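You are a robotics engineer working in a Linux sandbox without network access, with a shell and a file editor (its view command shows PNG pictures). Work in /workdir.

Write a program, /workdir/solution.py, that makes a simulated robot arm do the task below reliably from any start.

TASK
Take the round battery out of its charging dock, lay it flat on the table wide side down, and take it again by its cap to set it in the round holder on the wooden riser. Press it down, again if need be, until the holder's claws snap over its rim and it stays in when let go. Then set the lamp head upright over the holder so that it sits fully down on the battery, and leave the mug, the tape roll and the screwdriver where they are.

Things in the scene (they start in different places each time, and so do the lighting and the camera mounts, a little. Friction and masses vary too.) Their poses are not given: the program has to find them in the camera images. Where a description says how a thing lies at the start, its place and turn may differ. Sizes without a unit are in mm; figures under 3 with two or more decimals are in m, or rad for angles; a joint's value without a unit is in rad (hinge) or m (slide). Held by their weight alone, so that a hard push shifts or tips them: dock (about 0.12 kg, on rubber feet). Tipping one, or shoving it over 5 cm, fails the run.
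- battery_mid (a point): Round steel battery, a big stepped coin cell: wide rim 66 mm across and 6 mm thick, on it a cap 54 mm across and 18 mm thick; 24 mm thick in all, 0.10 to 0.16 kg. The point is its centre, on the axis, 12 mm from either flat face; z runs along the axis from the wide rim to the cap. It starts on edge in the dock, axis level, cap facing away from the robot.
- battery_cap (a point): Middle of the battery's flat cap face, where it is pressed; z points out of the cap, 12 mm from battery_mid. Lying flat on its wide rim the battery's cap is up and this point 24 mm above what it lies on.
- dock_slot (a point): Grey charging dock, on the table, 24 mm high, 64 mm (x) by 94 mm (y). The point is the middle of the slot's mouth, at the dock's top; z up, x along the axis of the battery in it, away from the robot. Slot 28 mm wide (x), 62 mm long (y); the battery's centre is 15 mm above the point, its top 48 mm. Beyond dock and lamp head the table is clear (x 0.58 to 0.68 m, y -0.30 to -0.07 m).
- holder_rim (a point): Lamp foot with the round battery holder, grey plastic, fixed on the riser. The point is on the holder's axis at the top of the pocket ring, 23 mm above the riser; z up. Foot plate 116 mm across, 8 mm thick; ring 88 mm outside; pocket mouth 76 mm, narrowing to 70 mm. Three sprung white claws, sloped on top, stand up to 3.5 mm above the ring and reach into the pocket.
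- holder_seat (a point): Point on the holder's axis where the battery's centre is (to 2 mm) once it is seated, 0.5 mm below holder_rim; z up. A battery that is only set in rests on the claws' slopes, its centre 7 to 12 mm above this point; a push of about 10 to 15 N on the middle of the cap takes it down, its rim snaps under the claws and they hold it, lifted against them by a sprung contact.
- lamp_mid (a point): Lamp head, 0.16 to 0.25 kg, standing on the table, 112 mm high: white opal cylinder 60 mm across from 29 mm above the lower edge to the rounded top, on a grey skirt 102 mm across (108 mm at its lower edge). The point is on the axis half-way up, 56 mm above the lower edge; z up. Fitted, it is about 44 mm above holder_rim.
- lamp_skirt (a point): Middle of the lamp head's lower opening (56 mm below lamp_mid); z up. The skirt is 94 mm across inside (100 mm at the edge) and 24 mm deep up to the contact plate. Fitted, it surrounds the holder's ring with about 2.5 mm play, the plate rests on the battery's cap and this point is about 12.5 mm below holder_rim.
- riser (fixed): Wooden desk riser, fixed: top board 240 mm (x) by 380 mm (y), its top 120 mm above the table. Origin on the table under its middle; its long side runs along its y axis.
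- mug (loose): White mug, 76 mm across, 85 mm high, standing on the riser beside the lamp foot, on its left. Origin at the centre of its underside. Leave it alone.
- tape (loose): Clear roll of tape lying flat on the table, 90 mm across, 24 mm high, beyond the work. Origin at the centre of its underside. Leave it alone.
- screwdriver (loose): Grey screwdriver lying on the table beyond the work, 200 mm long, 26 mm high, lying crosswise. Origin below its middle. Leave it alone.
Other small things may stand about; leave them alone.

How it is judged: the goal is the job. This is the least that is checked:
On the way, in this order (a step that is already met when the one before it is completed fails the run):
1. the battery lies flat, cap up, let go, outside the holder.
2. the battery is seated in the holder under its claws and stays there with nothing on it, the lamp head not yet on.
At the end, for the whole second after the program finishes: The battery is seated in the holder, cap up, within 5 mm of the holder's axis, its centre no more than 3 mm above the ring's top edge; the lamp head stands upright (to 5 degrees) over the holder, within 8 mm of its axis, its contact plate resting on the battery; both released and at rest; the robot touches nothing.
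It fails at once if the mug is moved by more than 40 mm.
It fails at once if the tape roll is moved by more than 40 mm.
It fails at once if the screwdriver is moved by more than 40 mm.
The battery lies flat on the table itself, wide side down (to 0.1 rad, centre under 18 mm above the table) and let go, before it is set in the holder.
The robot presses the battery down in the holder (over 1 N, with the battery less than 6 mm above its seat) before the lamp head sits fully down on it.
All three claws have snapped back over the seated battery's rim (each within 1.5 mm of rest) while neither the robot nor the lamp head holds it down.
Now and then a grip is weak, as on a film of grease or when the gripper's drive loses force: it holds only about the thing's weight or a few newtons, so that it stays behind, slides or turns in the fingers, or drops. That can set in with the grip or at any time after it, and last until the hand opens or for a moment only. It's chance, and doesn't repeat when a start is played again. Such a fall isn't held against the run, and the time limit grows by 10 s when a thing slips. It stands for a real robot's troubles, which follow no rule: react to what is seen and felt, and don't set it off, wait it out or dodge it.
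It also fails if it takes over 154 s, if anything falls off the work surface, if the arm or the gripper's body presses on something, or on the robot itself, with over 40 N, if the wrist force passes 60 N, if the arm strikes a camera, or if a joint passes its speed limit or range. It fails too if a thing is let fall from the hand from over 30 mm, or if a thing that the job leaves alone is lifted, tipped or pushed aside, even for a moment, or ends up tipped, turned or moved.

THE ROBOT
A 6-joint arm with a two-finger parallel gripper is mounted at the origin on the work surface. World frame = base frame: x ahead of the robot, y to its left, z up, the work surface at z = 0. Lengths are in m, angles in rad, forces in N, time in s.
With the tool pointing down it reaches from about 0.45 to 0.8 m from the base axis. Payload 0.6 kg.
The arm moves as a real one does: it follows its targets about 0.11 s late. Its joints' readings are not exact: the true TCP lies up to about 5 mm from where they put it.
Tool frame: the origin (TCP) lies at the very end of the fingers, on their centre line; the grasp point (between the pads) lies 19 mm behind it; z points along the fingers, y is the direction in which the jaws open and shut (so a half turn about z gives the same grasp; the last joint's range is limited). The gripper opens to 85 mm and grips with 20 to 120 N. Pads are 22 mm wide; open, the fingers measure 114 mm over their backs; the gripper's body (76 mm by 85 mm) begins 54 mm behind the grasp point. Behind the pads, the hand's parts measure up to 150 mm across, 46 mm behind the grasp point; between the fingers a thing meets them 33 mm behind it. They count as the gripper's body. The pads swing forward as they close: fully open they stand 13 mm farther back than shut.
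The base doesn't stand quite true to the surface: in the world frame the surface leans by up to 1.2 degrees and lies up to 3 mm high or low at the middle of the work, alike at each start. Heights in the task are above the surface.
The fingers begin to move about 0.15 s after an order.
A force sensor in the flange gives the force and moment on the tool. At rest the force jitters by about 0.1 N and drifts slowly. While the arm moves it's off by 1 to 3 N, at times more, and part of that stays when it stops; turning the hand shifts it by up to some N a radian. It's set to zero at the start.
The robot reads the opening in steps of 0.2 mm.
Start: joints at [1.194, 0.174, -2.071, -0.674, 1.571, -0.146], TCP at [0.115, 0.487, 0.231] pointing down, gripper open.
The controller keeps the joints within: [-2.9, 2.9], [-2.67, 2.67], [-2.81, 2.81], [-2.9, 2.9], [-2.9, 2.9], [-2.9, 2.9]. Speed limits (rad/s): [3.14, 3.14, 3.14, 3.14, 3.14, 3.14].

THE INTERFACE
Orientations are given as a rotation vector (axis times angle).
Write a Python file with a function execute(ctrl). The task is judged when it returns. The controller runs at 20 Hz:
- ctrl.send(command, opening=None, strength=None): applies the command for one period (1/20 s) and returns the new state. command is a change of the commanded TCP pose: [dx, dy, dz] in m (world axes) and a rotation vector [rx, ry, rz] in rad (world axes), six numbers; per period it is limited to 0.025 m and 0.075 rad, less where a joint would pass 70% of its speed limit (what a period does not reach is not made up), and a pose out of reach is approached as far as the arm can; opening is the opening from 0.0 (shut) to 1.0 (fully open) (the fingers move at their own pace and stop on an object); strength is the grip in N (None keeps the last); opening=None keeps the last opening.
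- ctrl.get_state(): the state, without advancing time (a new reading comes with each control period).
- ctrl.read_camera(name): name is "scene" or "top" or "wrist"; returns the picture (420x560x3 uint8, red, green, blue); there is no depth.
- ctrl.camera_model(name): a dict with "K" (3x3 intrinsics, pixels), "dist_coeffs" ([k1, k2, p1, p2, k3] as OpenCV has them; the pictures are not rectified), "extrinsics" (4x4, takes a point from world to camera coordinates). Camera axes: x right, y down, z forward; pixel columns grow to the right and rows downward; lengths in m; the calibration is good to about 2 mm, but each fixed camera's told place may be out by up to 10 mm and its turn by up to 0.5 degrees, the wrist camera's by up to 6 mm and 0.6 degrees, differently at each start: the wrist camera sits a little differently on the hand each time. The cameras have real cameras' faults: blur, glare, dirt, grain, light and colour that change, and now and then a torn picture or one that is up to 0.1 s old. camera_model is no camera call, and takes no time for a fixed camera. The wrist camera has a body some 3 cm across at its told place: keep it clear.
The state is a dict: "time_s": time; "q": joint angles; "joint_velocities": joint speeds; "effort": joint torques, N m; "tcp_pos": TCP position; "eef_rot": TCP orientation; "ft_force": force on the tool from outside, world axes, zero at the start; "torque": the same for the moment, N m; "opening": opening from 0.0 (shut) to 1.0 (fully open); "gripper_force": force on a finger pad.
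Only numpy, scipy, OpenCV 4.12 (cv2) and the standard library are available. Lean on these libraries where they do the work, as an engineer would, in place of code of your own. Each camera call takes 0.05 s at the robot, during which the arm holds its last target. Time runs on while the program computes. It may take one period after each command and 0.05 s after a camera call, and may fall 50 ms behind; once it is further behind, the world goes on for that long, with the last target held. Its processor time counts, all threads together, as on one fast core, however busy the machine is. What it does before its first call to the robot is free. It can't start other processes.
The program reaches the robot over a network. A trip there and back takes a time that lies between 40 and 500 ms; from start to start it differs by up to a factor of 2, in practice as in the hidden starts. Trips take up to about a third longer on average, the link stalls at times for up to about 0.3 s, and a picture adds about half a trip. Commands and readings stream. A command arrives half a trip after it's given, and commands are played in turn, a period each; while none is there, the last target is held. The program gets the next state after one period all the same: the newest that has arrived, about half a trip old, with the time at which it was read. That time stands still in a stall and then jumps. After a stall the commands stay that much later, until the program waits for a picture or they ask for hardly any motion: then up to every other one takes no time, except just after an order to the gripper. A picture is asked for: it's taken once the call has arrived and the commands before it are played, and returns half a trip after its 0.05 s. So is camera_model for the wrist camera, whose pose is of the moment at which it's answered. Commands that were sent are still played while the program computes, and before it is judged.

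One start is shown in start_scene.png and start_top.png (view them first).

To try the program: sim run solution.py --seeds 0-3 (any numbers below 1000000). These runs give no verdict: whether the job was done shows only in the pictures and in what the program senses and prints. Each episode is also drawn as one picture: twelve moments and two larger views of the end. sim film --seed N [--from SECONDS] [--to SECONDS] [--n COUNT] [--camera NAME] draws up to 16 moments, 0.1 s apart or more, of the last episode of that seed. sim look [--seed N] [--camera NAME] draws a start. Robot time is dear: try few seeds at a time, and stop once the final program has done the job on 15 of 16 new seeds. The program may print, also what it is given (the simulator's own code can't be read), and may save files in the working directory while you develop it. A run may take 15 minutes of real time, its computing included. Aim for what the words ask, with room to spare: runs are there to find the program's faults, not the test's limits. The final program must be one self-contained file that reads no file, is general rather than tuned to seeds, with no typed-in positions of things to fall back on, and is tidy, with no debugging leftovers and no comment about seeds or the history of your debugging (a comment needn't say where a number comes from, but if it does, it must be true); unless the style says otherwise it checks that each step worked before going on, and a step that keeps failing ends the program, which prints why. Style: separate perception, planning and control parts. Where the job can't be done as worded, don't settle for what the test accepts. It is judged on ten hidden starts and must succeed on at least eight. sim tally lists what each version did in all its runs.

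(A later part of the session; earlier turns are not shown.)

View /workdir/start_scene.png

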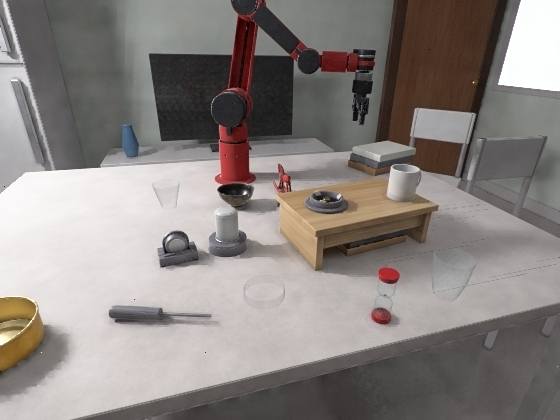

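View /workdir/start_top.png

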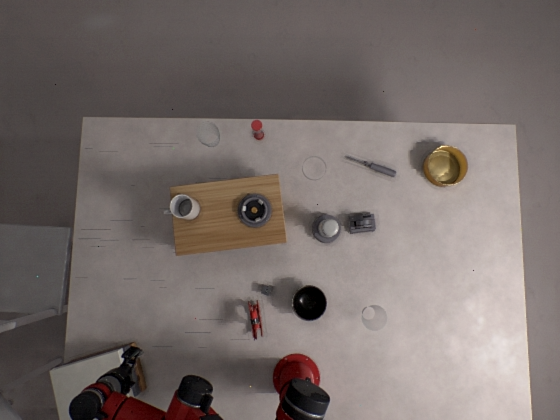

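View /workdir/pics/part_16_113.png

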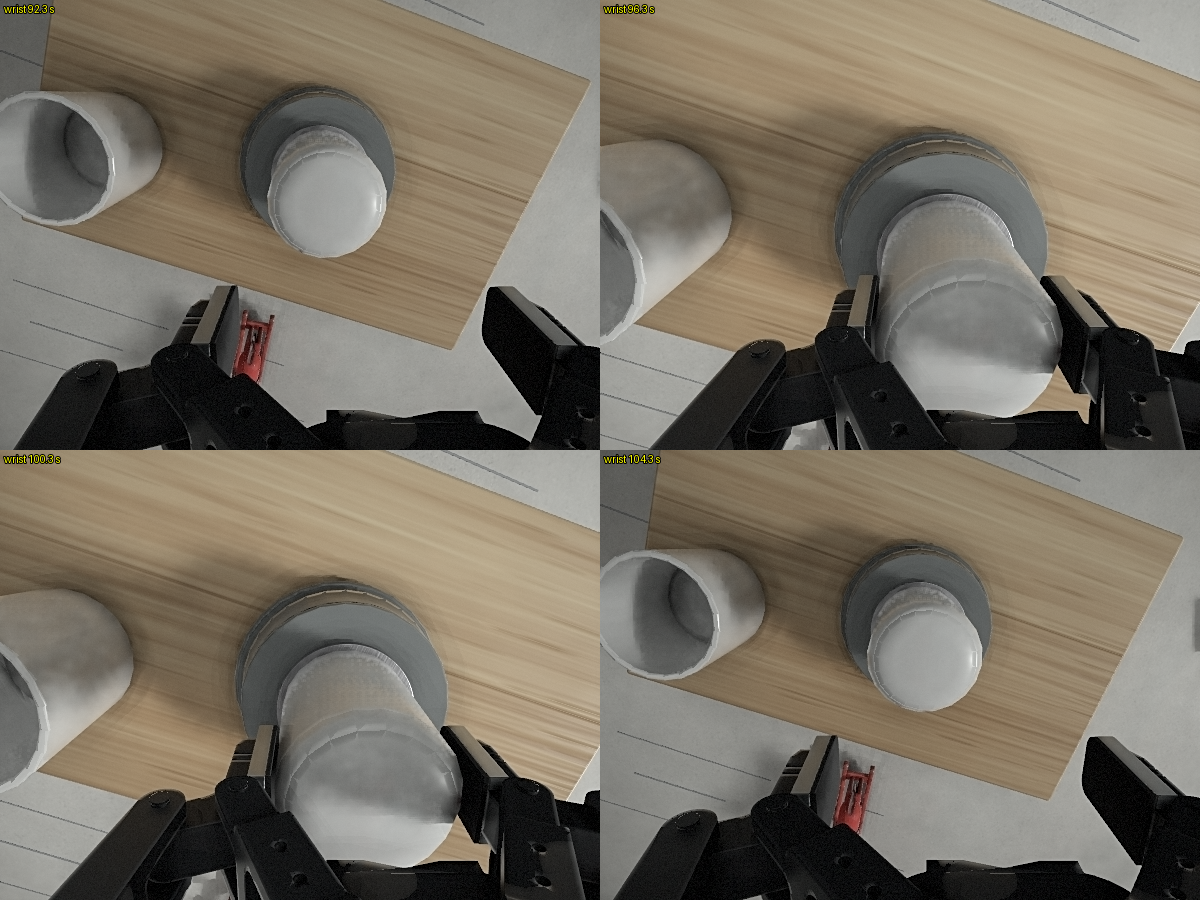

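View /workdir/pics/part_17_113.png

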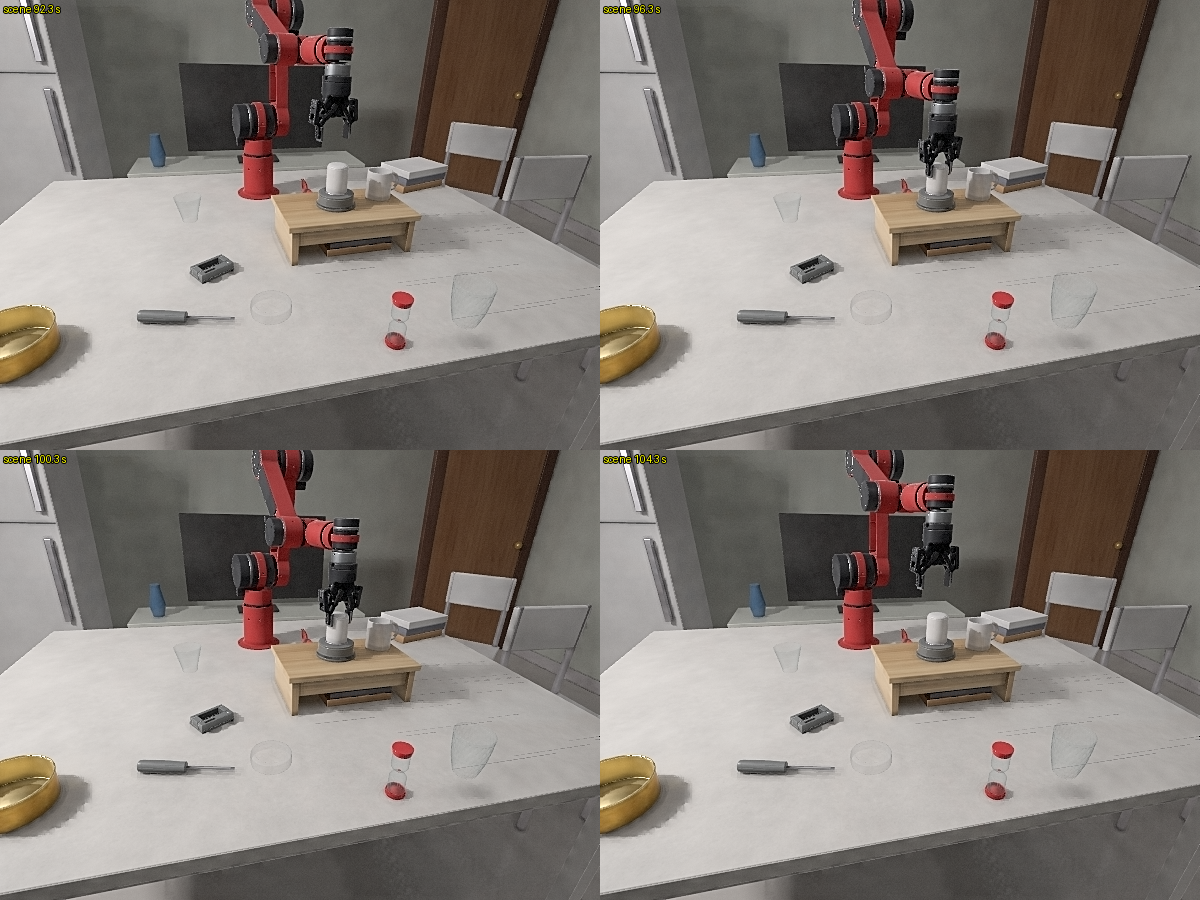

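```bash
cd /workdir && sim run solution.py --seeds 115-118 2>&1 | tee f5.log; sim tally | tail -1
```

```text
seed 115: ran (93.2 s, 6.49 s of it while the program computed)
  peaks (forces smoothed over 0.04 s; joint_speed as a share of its limit): {'wrist_N': 24.31, 'joint_speed': 0.48}
  printed:
      10.0 s  holder at (619, 64, 123) mm, fit 0.85
      13.2 s  lamp head at (390, -358, 2) mm, fit 0.82
      15.6 s  dock at (419, -180, 2) mm, fit 0.79
      15.6 s  take the battery from the dock and lay it down
      23.7 s  in hand: 1.2 mm and 0.02 rad off, fit 0.76, grip 62 N
      28.0 s  in hand: 2.3 mm and 0.02 rad off, fit 0.80, grip 62 N
      32.4 s  set down +0.9 mm from the expected height, 2.9 N
      37.1 s  battery at (602, -186, 14) mm, tilt 0.02, fit 0.84
      37.1 s  set the battery in the holder
      42.2 s  in hand: 1.9 mm and 0.02 rad off, fit 0.73, grip 65 N
      46.1 s  in hand: 2.6 mm and 0.01 rad off, fit 0.84, grip 65 N
      50.8 s  set down +2.0 mm from the expected height, 2.6 N
      54.2 s  battery at (618, 64, 157) mm, tilt 0.02, fit 0.85
      54.2 s  press the battery down
      63.8 s  pressed with 17.4 N to -0.9 mm
      67.6 s  it stays down (-0.3 N on the fingers), claws [-0.3  0.  -0.7] mm out
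      70.7 s  lamp head at (390, -357, 2) mm, tilt 0.01, fit 0.84
      70.7 s  set the lamp head on
      75.9 s  in hand: 3.4 mm and 0.01 rad off, fit 0.71, grip 65 N
      80.5 s  in hand: 2.6 mm and 0.01 rad off, fit 0.78, grip 65 N
      87.9 s  set down +0.3 mm from the expected height, 5.6 N
      91.4 s  lamp head at (619, 64, 137) mm, tilt 0.01, fit 0.76
      91.4 s  done
seed 116: ran (102.22 s, 6.85 s of it while the program computed)
  peaks (forces smoothed over 0.04 s; joint_speed as a share of its limit): {'wrist_N': 24.75, 'joint_speed': 0.49}
  printed:
      10.0 s  holder at (512, 247, 124) mm, fit 0.83
      13.7 s  lamp head at (423, -336, 1) mm, fit 0.81
      16.2 s  dock at (545, -118, 2) mm, fit 0.79
      16.2 s  take the battery from the dock and lay it down
      24.4 s  in hand: 1.0 mm and 0.01 rad off, fit 0.71, grip 62 N
      28.9 s  in hand: 3.8 mm and 0.01 rad off, fit 0.86, grip 62 N
      33.5 s  set down +1.8 mm from the expected height, 3.9 N
      38.5 s  battery at (601, -234, 10) mm, tilt 0.02, fit 0.76
      38.5 s  set the battery in the holder
      42.1 s  the grip is weak, gripping again
      45.7 s  in hand: 0.9 mm and 0.02 rad off, fit 0.81, grip 64 N
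      50.6 s  in hand: 0.7 mm and 0.04 rad off, fit 0.72, grip 64 N
      55.7 s  set down +0.6 mm from the expected height, 2.7 N
      59.2 s  battery at (512, 247, 159) mm, tilt 0.02, fit 0.81
      59.2 s  press the battery down
      68.6 s  pressed with 17.1 N to -0.5 mm
      72.4 s  it stays down (-0.3 N on the fingers), claws [-0.7 -0.4 -0.3] mm out
      75.9 s  lamp head at (423, -336, 1) mm, tilt 0.00, fit 0.83
      75.9 s  set the lamp head on
      79.7 s  the grip is weak, gripping again
      83.4 s  in hand: 1.4 mm and 0.00 rad off, fit 0.74, grip 65 N
      88.6 s  in hand: 0.6 mm and 0.01 rad off, fit 0.76, grip 65 N
      96.9 s  set down -1.7 mm from the expected height, 6.1 N
     100.4 s  lamp head at (514, 247, 137) mm, tilt 0.01, fit 0.79
     100.4 s  done
seed 117: ran (92.85 s, 6.98 s of it while the program computed)
  peaks (forces smoothed over 0.04 s; joint_speed as a share of its limit): {'wrist_N': 24.74, 'joint_speed': 0.44}
  printed:
      10.1 s  holder at (516, 232, 125) mm, fit 0.82
      12.7 s  lamp head at (457, 2, 4) mm, fit 0.78
      15.3 s  dock at (561, -231, 2) mm, fit 0.77
      15.3 s  take the battery from the dock and lay it down
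      23.5 s  in hand: 2.2 mm and 0.02 rad off, fit 0.61, grip 62 N
      27.8 s  in hand: 2.0 mm and 0.01 rad off, fit 0.75, grip 62 N
      32.2 s  set down +1.6 mm from the expected height, 3.1 N
      36.9 s  battery at (626, -92, 15) mm, tilt 0.01, fit 0.79
      36.9 s  set the battery in the holder
      42.0 s  in hand: 2.1 mm and 0.01 rad off, fit 0.63, grip 65 N
      46.4 s  in hand: 2.8 mm and 0.01 rad off, fit 0.77, grip 65 N
      51.3 s  set down +1.6 mm from the expected height, 2.9 N
      54.8 s  battery at (516, 232, 159) mm, tilt 0.02, fit 0.84
      54.8 s  press the battery down
      64.5 s  pressed with 17.3 N to -1.3 mm
      68.2 s  it stays down (-0.3 N on the fingers), claws [-0.5 -0.  -0.5] mm out
      70.7 s  lamp head at (457, 2, 4) mm, tilt 0.00, fit 0.79
      70.7 s  set the lamp head on
      76.1 s  in hand: 1.7 mm and 0.01 rad off, fit 0.72, grip 65 N
      79.9 s  in hand: 1.1 mm and 0.01 rad off, fit 0.72, grip 65 N
      87.5 s  set down -0.1 mm from the expected height, 5.1 N
      91.0 s  lamp head at (518, 231, 138) mm, tilt 0.00, fit 0.73
      91.0 s  done
seed 118: ran (90.79 s, 6.77 s of it while the program computed)
  peaks (forces smoothed over 0.04 s; joint_speed as a share of its limit): {'wrist_N': 30.45, 'joint_speed': 0.48}
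  printed:
       9.7 s  holder at (483, 106, 124) mm, fit 0.84
      12.8 s  lamp head at (496, -332, 1) mm, fit 0.79
      15.1 s  dock at (586, -201, -1) mm, fit 0.77
      15.1 s  take the battery from the dock and lay it down
      23.1 s  in hand: 0.9 mm and 0.01 rad off, fit 0.73, grip 63 N
      27.4 s  in hand: 2.1 mm and 0.01 rad off, fit 0.82, grip 63 N
      31.7 s  set down +0.3 mm from the expected height, 2.8 N
      36.2 s  battery at (600, -92, 14) mm, tilt 0.01, fit 0.77
      36.2 s  set the battery in the holder
      41.8 s  in hand: 1.2 mm and 0.02 rad off, fit 0.68, grip 64 N
      45.8 s  in hand: 2.1 mm and 0.01 rad off, fit 0.75, grip 64 N
      50.4 s  set down +1.9 mm from the expected height, 3.0 N
      53.7 s  battery at (481, 106, 155) mm, tilt 0.08, fit 0.82
      53.7 s  press the battery down
      62.2 s  pressed with 18.7 N to -1.2 mm
      65.9 s  it stays down (-0.1 N on the fingers), claws [-0.4 -0.5 -0.4] mm out
      68.8 s  lamp head at (496, -331, 2) mm, tilt 0.01, fit 0.81
      68.8 s  set the lamp head on
      74.0 s  in hand: 1.2 mm and 0.01 rad off, fit 0.64, grip 65 N
      78.5 s  in hand: 1.0 mm and 0.02 rad off, fit 0.75, grip 65 N
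      85.6 s  set down +0.4 mm from the expected height, 5.6 N
      89.0 s  lamp head at (484, 105, 137) mm, tilt 0.01, fit 0.80
      89.0 s  done
seed 115 drawn, picture: /workdir/pics/film_59_115.png
seed 116 drawn, picture: /workdir/pics/film_59_116.png
seed 117 drawn, picture: /workdir/pics/film_59_117.png
seed 118 drawn, picture: /workdir/pics/film_59_118.png
4 run
version 19, solution.py as it stands: 12 runs, on seeds 107-118; peak wrist force 30 N, highest fall 12 mm, largest shift of a thing to be left alone 2 mm
```

View /workdir/pics/film_59_115.png

View /workdir/pics/film_59_116.png

View /workdir/pics/film_59_117.png

View /workdir/pics/film_59_118.png

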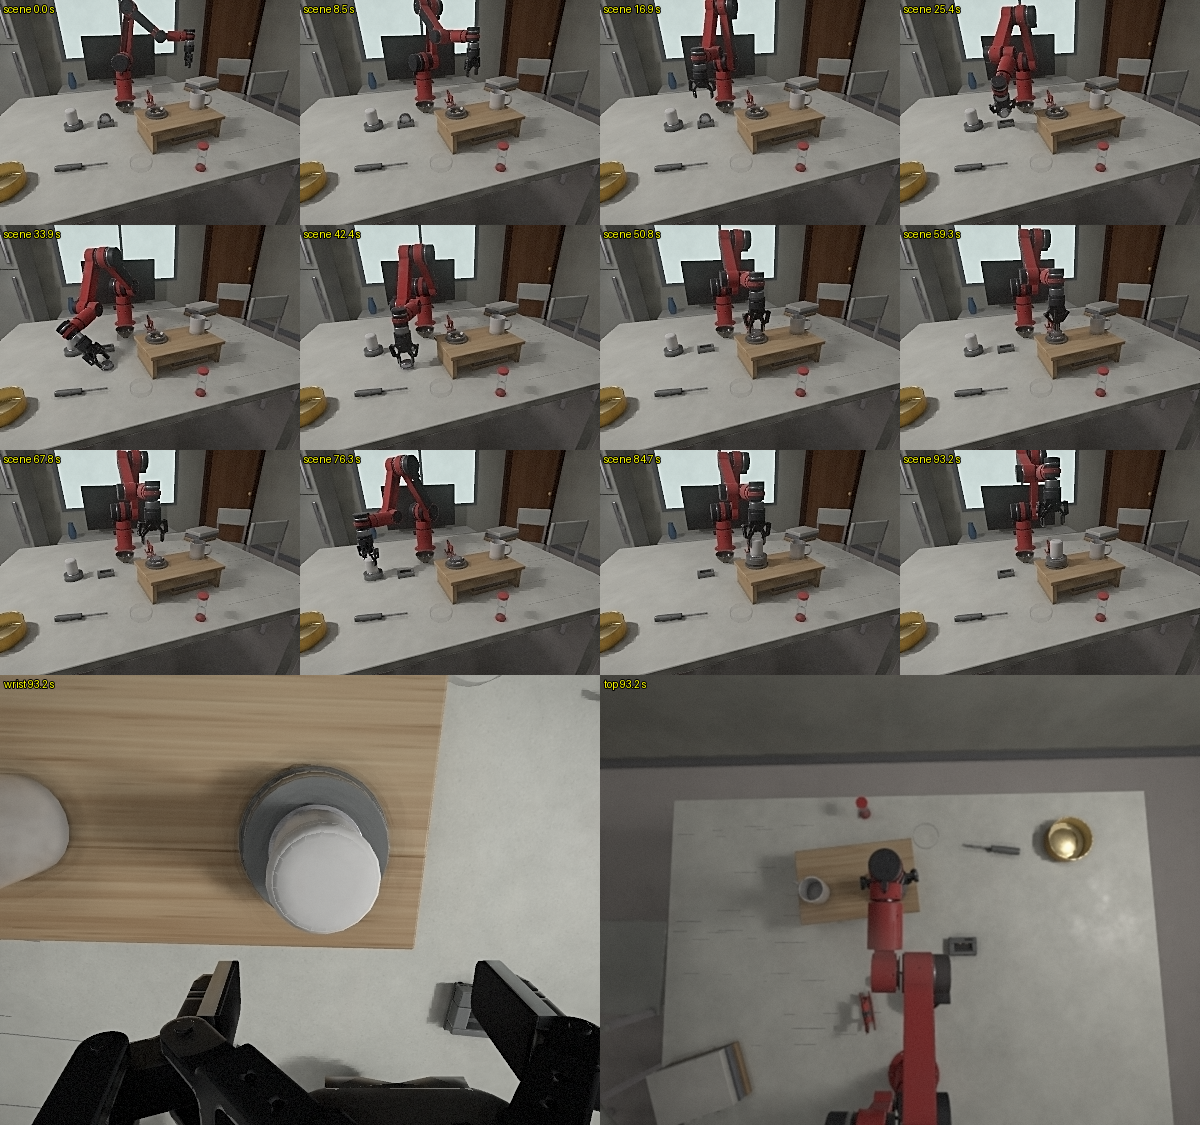

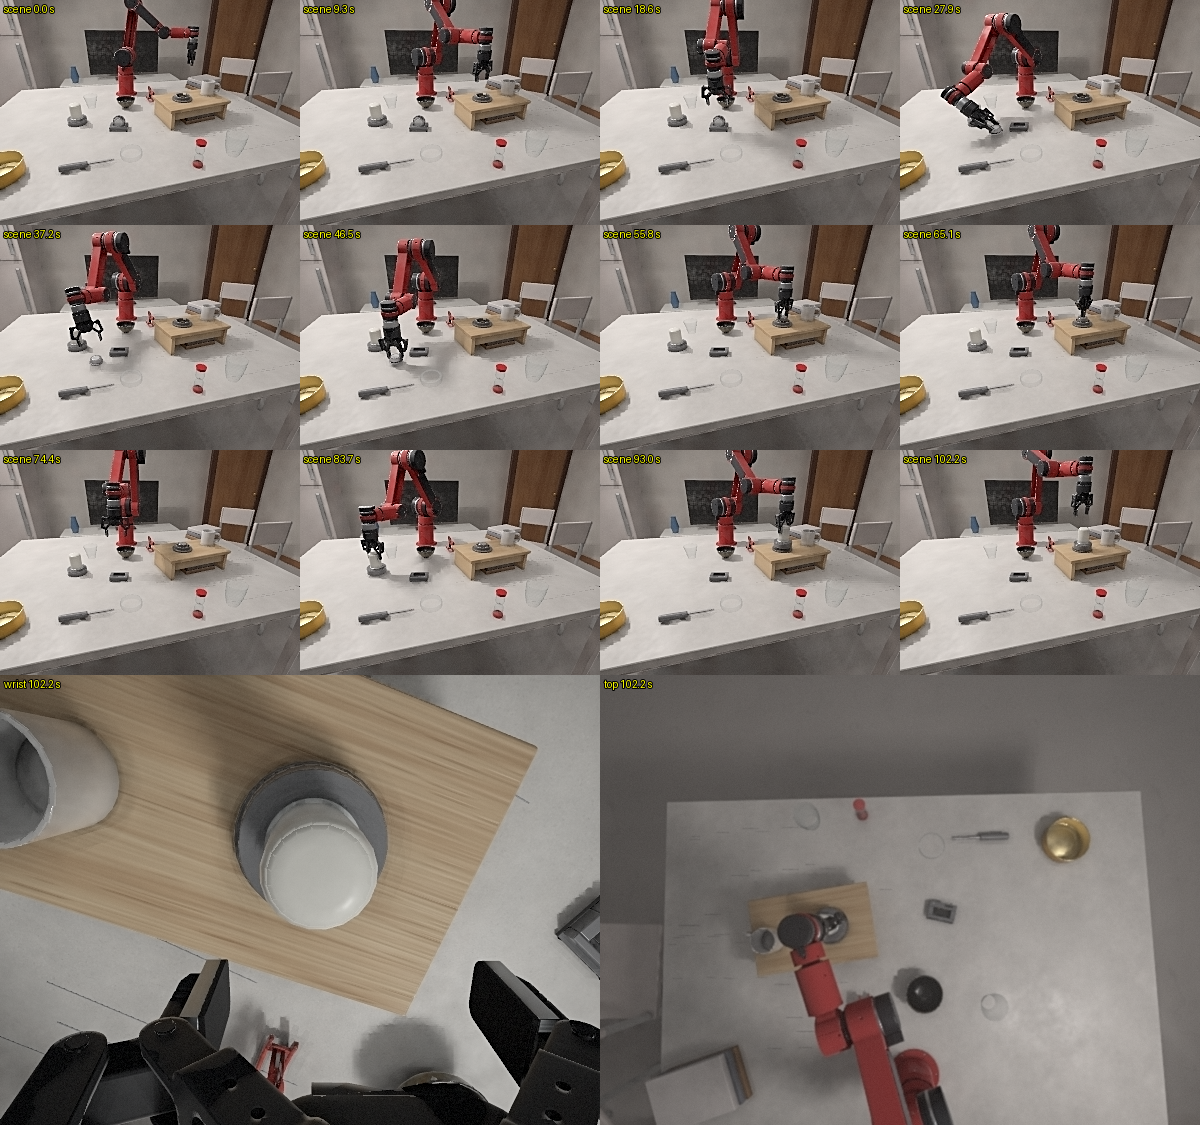

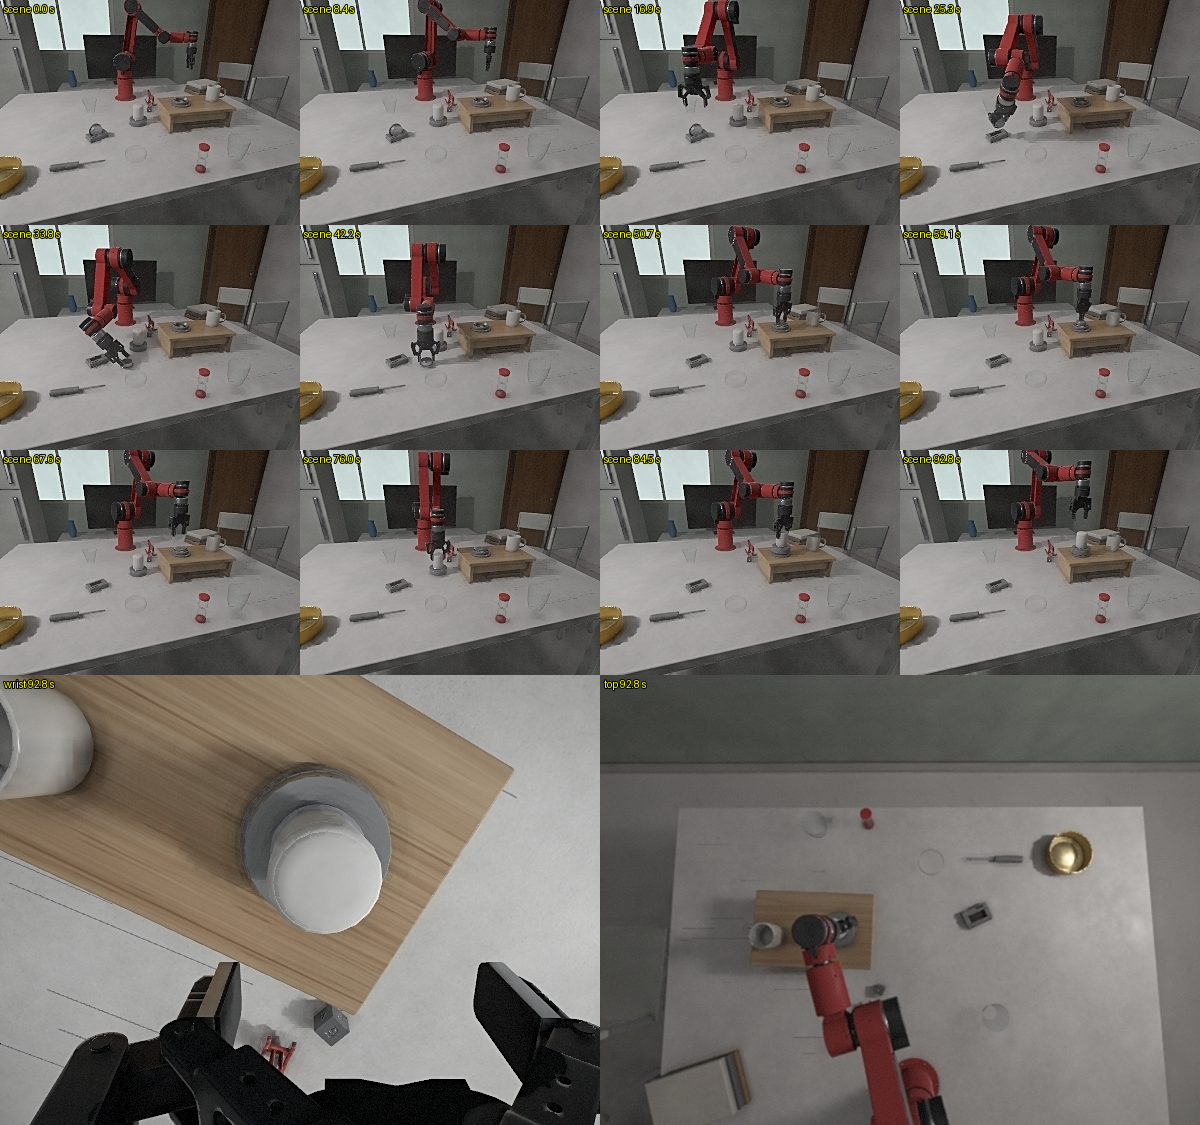

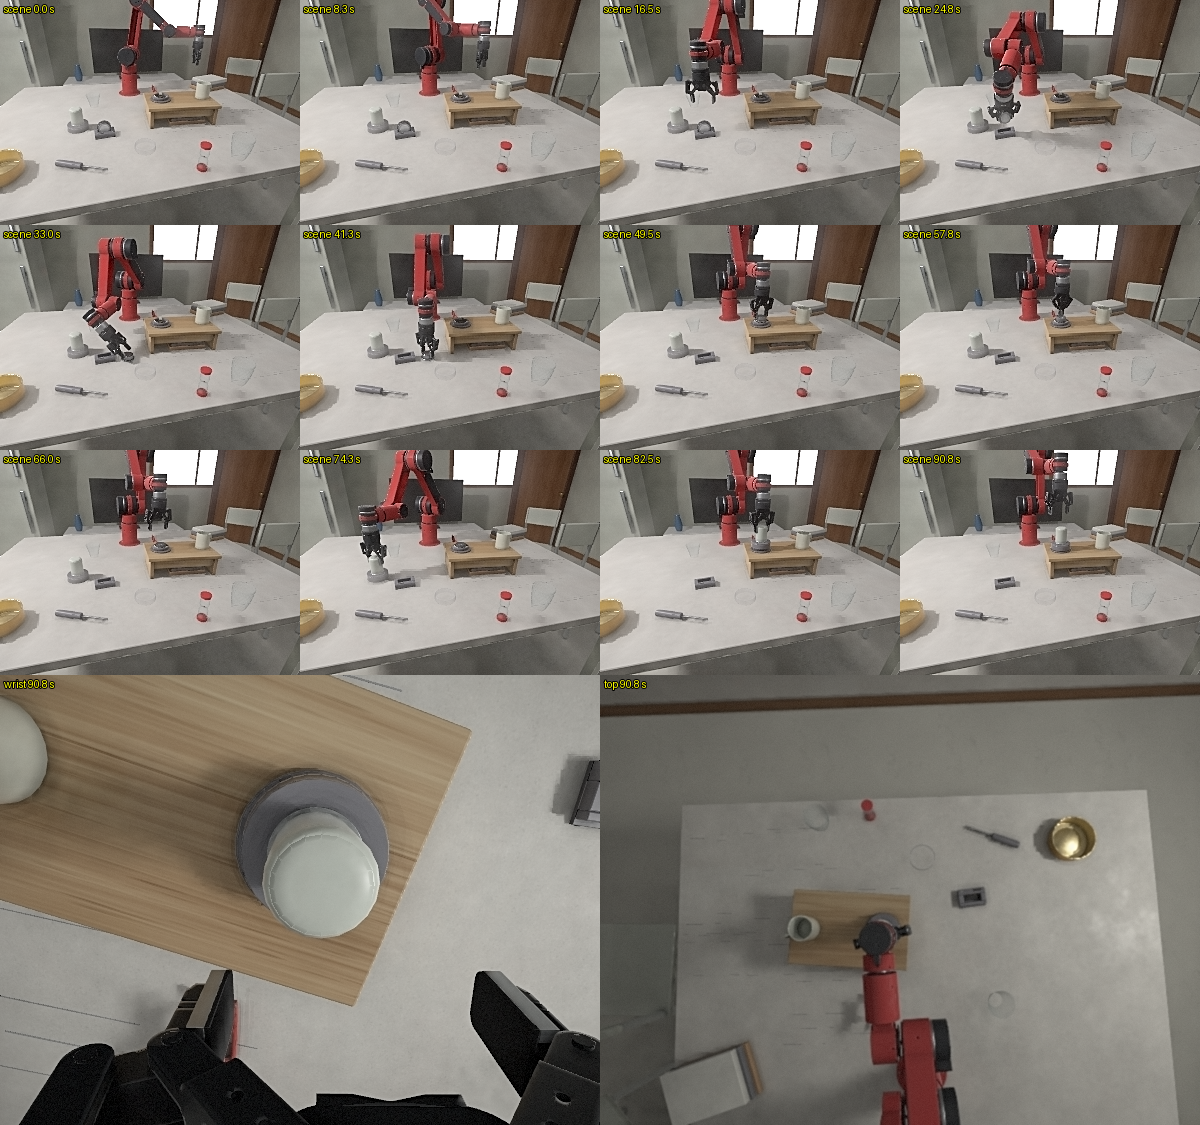

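```bash
cd /workdir && sim run solution.py --seeds 119-122 2>&1 | tee f6.log; sim tally | tail -1
```

```text
seed 119: ran (84.52 s, 6.77 s of it while the program computed)
  peaks (forces smoothed over 0.04 s; joint_speed as a share of its limit): {'wrist_N': 23.18, 'joint_speed': 0.48}
  printed:
       9.2 s  holder at (610, 58, 122) mm, fit 0.86
      12.2 s  lamp head at (474, -417, 0) mm, fit 0.84
      14.7 s  dock at (484, -99, 1) mm, fit 0.80
      14.7 s  take the battery from the dock and lay it down
      22.0 s  in hand: 0.7 mm and 0.01 rad off, fit 0.61, grip 62 N
      26.1 s  in hand: 2.1 mm and 0.00 rad off, fit 0.80, grip 62 N
      29.8 s  set down +0.6 mm from the expected height, 3.2 N
      34.0 s  battery at (600, -187, 13) mm, tilt 0.01, fit 0.84
      34.0 s  set the battery in the holder
      38.8 s  in hand: 0.6 mm and 0.03 rad off, fit 0.77, grip 65 N
      42.5 s  in hand: 1.0 mm and 0.00 rad off, fit 0.84, grip 65 N
      46.4 s  set down +1.6 mm from the expected height, 3.0 N
      49.3 s  battery at (610, 57, 156) mm, tilt 0.04, fit 0.87
      49.3 s  press the battery down
      57.9 s  pressed with 17.4 N to -0.6 mm
      61.2 s  it stays down (-0.3 N on the fingers), claws [-0.5 -0.3 -0.4] mm out
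      64.1 s  lamp head at (474, -417, 1) mm, tilt 0.02, fit 0.84
      64.1 s  set the lamp head on
      68.9 s  in hand: 1.2 mm and 0.02 rad off, fit 0.81, grip 65 N
      73.4 s  in hand: 0.9 mm and 0.02 rad off, fit 0.79, grip 65 N
      79.8 s  set down -0.5 mm from the expected height, 5.2 N
      82.8 s  lamp head at (612, 56, 135) mm, tilt 0.00, fit 0.83
      82.8 s  done
seed 120: ran (93.61 s, 6.68 s of it while the program computed)
  peaks (forces smoothed over 0.04 s; joint_speed as a share of its limit): {'wrist_N': 22.11, 'joint_speed': 0.46}
  printed:
       9.8 s  holder at (651, 157, 124) mm, fit 0.86
      12.7 s  lamp head at (569, -266, 2) mm, fit 0.78
      15.1 s  dock at (407, -220, 2) mm, fit 0.83
      15.1 s  take the battery from the dock and lay it down
      20.8 s  the grip is weak, gripping again
      24.1 s  in hand: 2.0 mm and 0.02 rad off, fit 0.85, grip 63 N
      29.1 s  in hand: 1.1 mm and 0.01 rad off, fit 0.85, grip 63 N
      33.6 s  set down +1.7 mm from the expected height, 2.8 N
      38.7 s  battery at (605, -95, 14) mm, tilt 0.01, fit 0.77
      38.7 s  set the battery in the holder
      43.7 s  in hand: 2.1 mm and 0.01 rad off, fit 0.73, grip 65 N
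      47.5 s  in hand: 1.7 mm and 0.02 rad off, fit 0.75, grip 65 N
      52.2 s  set down +0.9 mm from the expected height, 2.6 N
      55.4 s  battery at (651, 156, 160) mm, tilt 0.02, fit 0.80
      55.4 s  press the battery down
      65.5 s  pressed with 17.2 N to -1.3 mm
      69.2 s  it stays down (0.2 N on the fingers), claws [-0.2 -0.1  0.3] mm out
      72.0 s  lamp head at (569, -266, 2) mm, tilt 0.01, fit 0.78
      72.0 s  set the lamp head on
      77.2 s  in hand: 2.9 mm and 0.01 rad off, fit 0.65, grip 65 N
      81.6 s  in hand: 1.2 mm and 0.01 rad off, fit 0.69, grip 65 N
      88.5 s  set down +0.1 mm from the expected height, 5.0 N
      91.8 s  lamp head at (653, 157, 138) mm, tilt 0.01, fit 0.79
      91.8 s  done
seed 121: ran (82.19 s, 6.95 s of it while the program computed)
  peaks (forces smoothed over 0.04 s; joint_speed as a share of its limit): {'wrist_N': 22.95, 'joint_speed': 0.48}
  printed:
       9.1 s  holder at (512, 241, 124) mm, fit 0.83
      11.6 s  lamp head at (505, -58, 3) mm, fit 0.79
      14.1 s  dock at (590, -384, 0) mm, fit 0.78
      14.1 s  take the battery from the dock and lay it down
      21.1 s  in hand: 3.5 mm and 0.03 rad off, fit 0.74, grip 63 N
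      25.0 s  in hand: 3.3 mm and 0.01 rad off, fit 0.83, grip 63 N
      28.4 s  set down +2.1 mm from the expected height, 2.6 N
      33.1 s  battery at (601, -188, 13) mm, tilt 0.02, fit 0.83
      33.1 s  set the battery in the holder
      37.9 s  in hand: 1.1 mm and 0.03 rad off, fit 0.69, grip 65 N
      42.2 s  in hand: 1.5 mm and 0.01 rad off, fit 0.85, grip 65 N
      46.3 s  set down +1.0 mm from the expected height, 2.5 N
      49.3 s  battery at (511, 242, 160) mm, tilt 0.01, fit 0.87
      49.3 s  press the battery down
      57.0 s  pressed with 17.1 N to -0.8 mm
      60.3 s  it stays down (-0.1 N on the fingers), claws [-0.3  0.  -0.5] mm out
      62.6 s  lamp head at (505, -58, 4) mm, tilt 0.01, fit 0.81
      62.6 s  set the lamp head on
      67.5 s  in hand: 1.5 mm and 0.01 rad off, fit 0.72, grip 65 N
      71.2 s  in hand: 1.4 mm and 0.01 rad off, fit 0.74, grip 65 N
      77.4 s  set down -0.0 mm from the expected height, 5.2 N
      80.4 s  lamp head at (513, 241, 139) mm, tilt 0.00, fit 0.77
      80.4 s  done
seed 122: ran (97.3 s, 7.08 s of it while the program computed)
  peaks (forces smoothed over 0.04 s; joint_speed as a share of its limit): {'wrist_N': 24.29, 'joint_speed': 0.49}
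  printed:
      10.7 s  holder at (628, 217, 124) mm, fit 0.79
      13.4 s  lamp head at (548, -33, 3) mm, fit 0.71
      16.2 s  dock at (489, -355, 1) mm, fit 0.77
      16.2 s  take the battery from the dock and lay it down
      25.0 s  in hand: 1.2 mm and 0.01 rad off, fit 0.72, grip 62 N
      29.5 s  in hand: 3.7 mm and 0.01 rad off, fit 0.83, grip 62 N
      34.2 s  set down +1.3 mm from the expected height, 3.1 N
      39.1 s  battery at (627, -281, 13) mm, tilt 0.01, fit 0.76
      39.1 s  set the battery in the holder
      44.3 s  in hand: 2.0 mm and 0.02 rad off, fit 0.66, grip 65 N
      49.2 s  in hand: 2.6 mm and 0.01 rad off, fit 0.82, grip 65 N
      54.2 s  set down +1.7 mm from the expected height, 2.9 N
      57.6 s  battery at (627, 216, 158) mm, tilt 0.04, fit 0.77
      57.6 s  press the battery down
      68.2 s  pressed with 17.3 N to -0.9 mm
      72.2 s  it stays down (-0.4 N on the fingers), claws [-0.5 -0.  -0.3] mm out
      74.6 s  lamp head at (548, -32, 5) mm, tilt 0.01, fit 0.76
      74.6 s  set the lamp head on
      80.0 s  in hand: 1.8 mm and 0.01 rad off, fit 0.67, grip 65 N
      84.0 s  in hand: 1.0 mm and 0.01 rad off, fit 0.69, grip 65 N
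      91.9 s  set down +0.3 mm from the expected height, 5.5 N
      95.5 s  lamp head at (629, 217, 136) mm, tilt 0.01, fit 0.79
      95.5 s  done
seed 119 drawn, picture: /workdir/pics/film_63_119.png
seed 120 drawn, picture: /workdir/pics/film_63_120.png
seed 121 drawn, picture: /workdir/pics/film_63_121.png
seed 122 drawn, picture: /workdir/pics/film_63_122.png
4 run
version 19, solution.py as it stands: 16 runs, on seeds 107-122; peak wrist force 30 N, highest fall 12 mm, largest shift of a thing to be left alone 2 mm
```

View /workdir/pics/film_63_119.png

View /workdir/pics/film_63_120.png

View /workdir/pics/film_63_121.png

View /workdir/pics/film_63_122.png

```bash
cd /workdir && grep -nE "open\(|pickle|seed|debug|TODO" solution.py; cat f3.log f4.log f5.log f6.log | grep -cE " done$"; cat f3.log f4.log f5.log f6.log | grep -E "weak|slipped|no good|Stopped|not stayed"; grep -h "ran (" f3.log f4.log f5.log f6.log | awk '{print $4}' | tr -d '(' | sort -n | sed -n '1p;$p'
```

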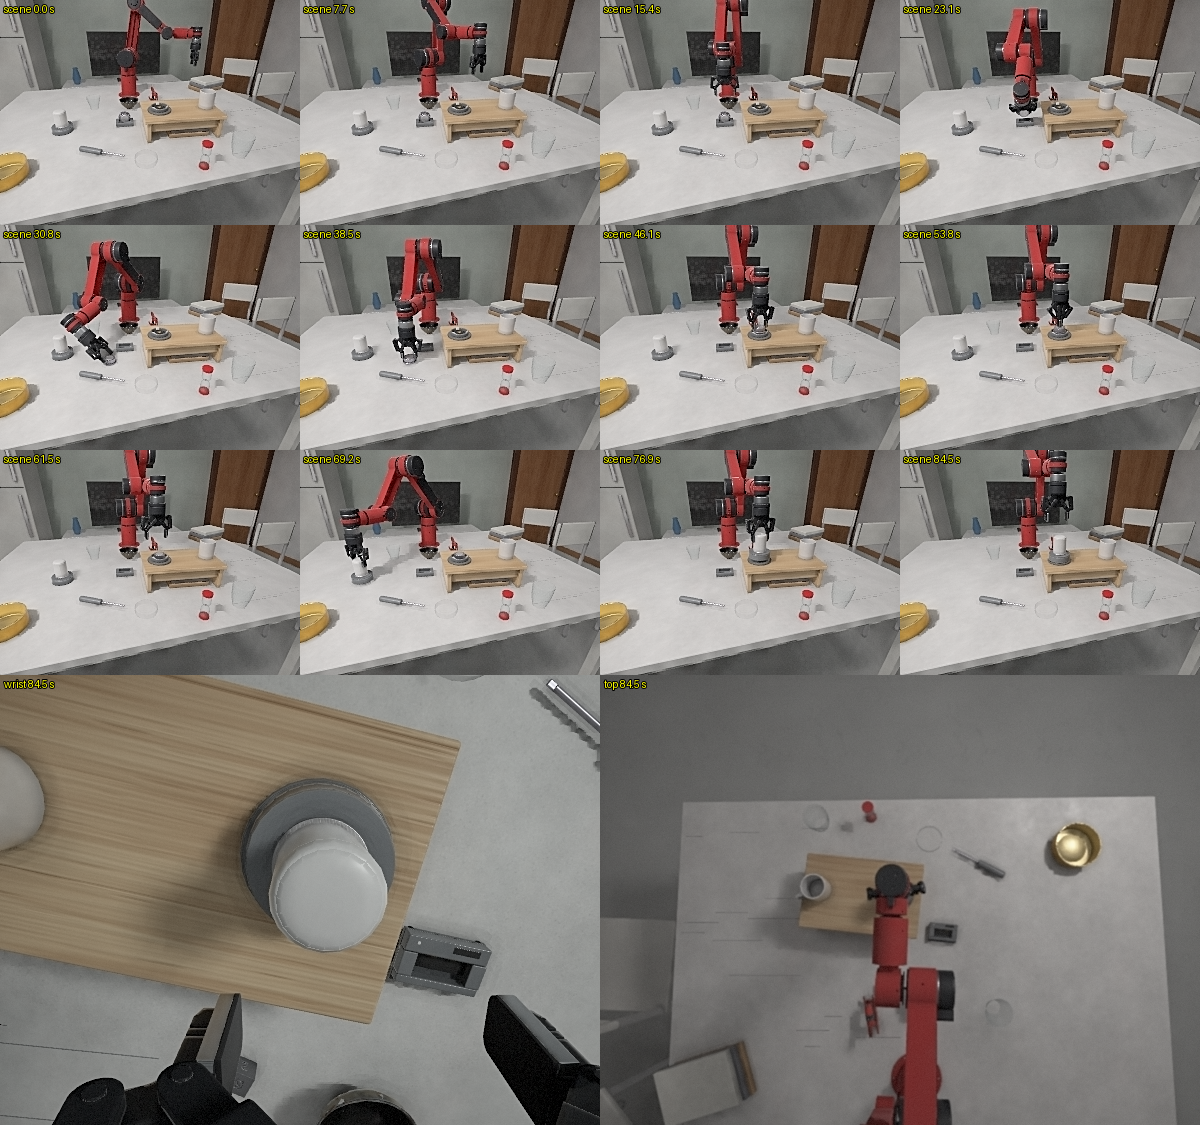

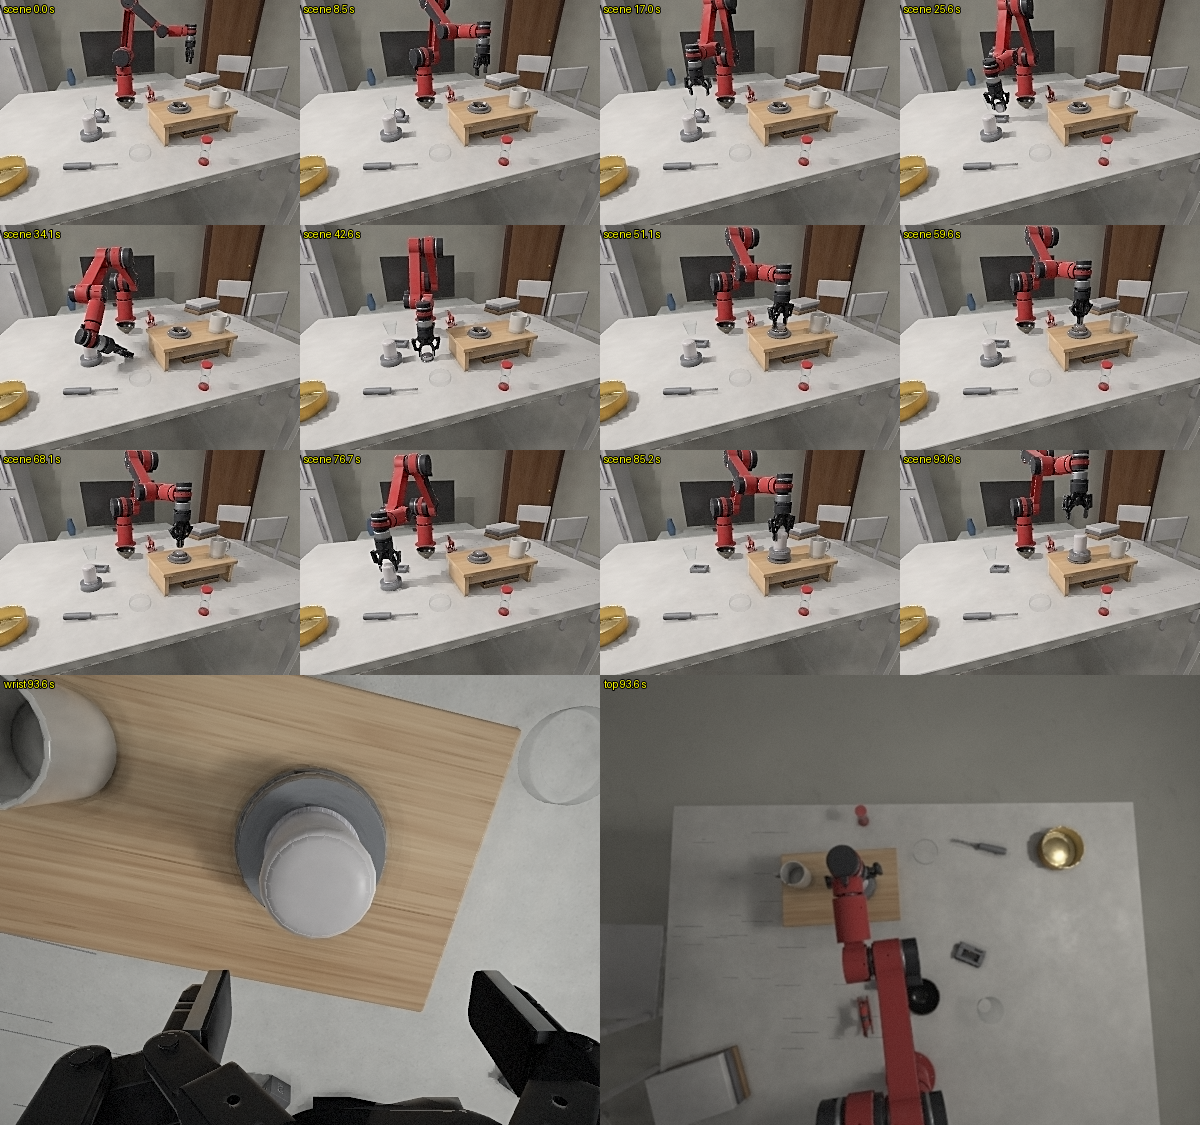

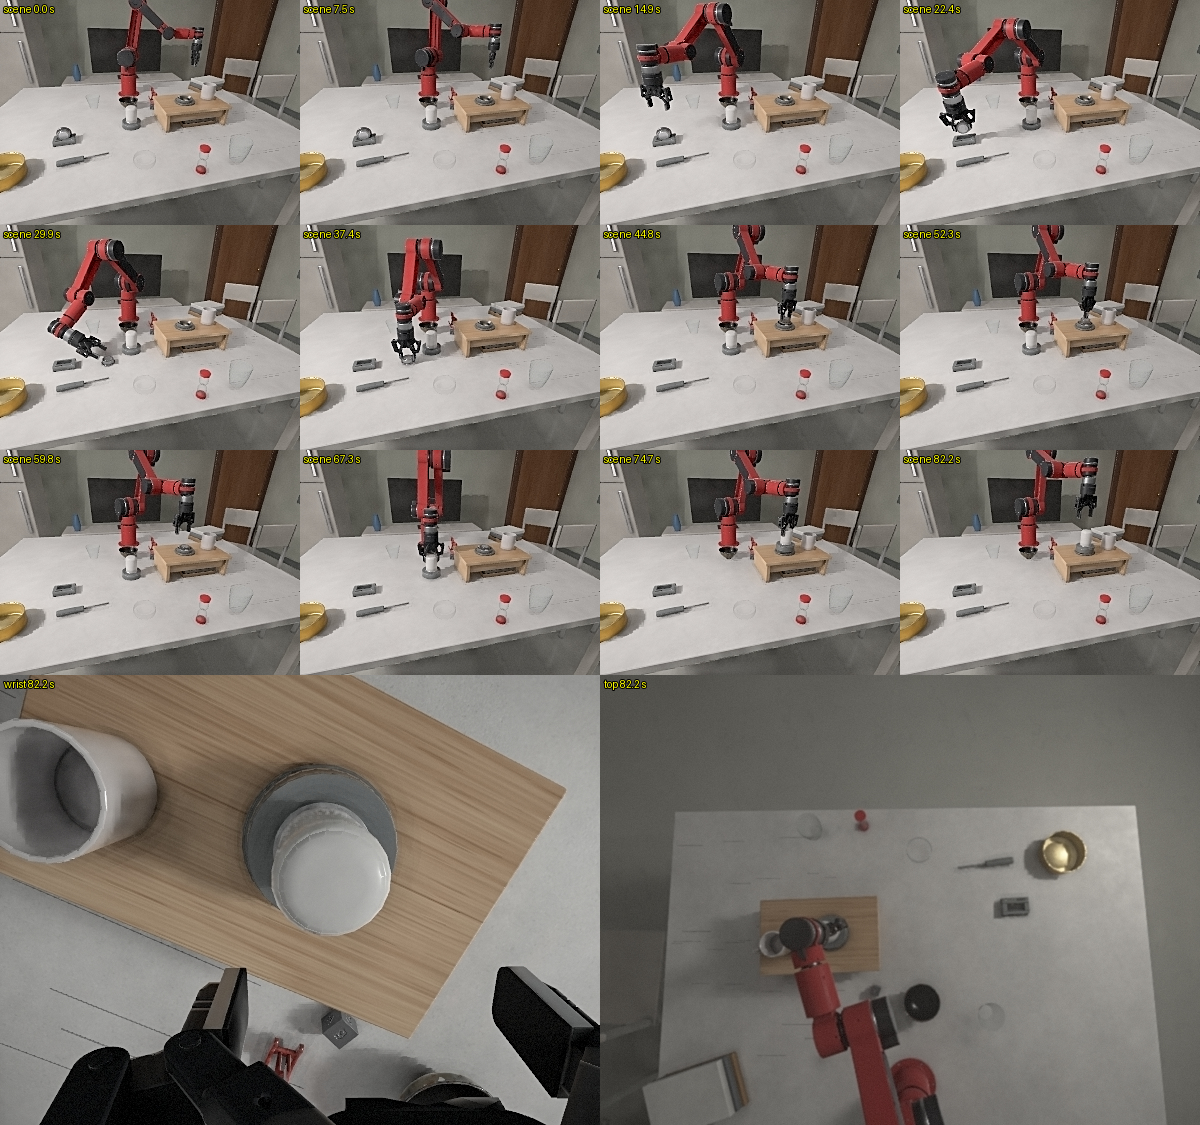

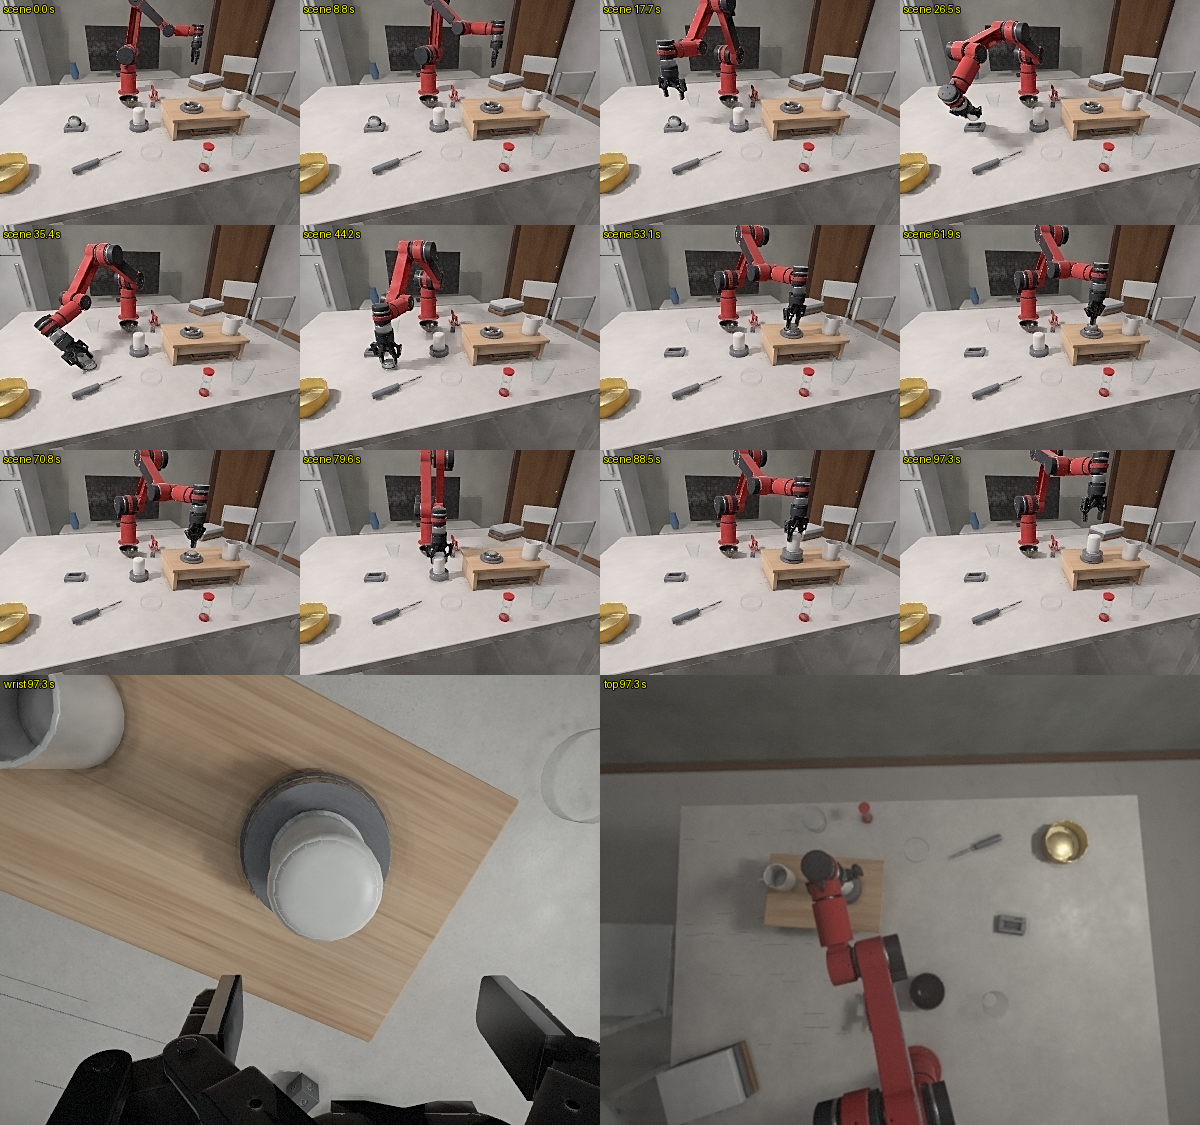

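```text
16
      78.4 s  it slipped out of the hand
     100.8 s  no good grip at 58.3 mm
      42.1 s  the grip is weak, gripping again
      79.7 s  the grip is weak, gripping again
      20.8 s  the grip is weak, gripping again
82.19
107.75
```

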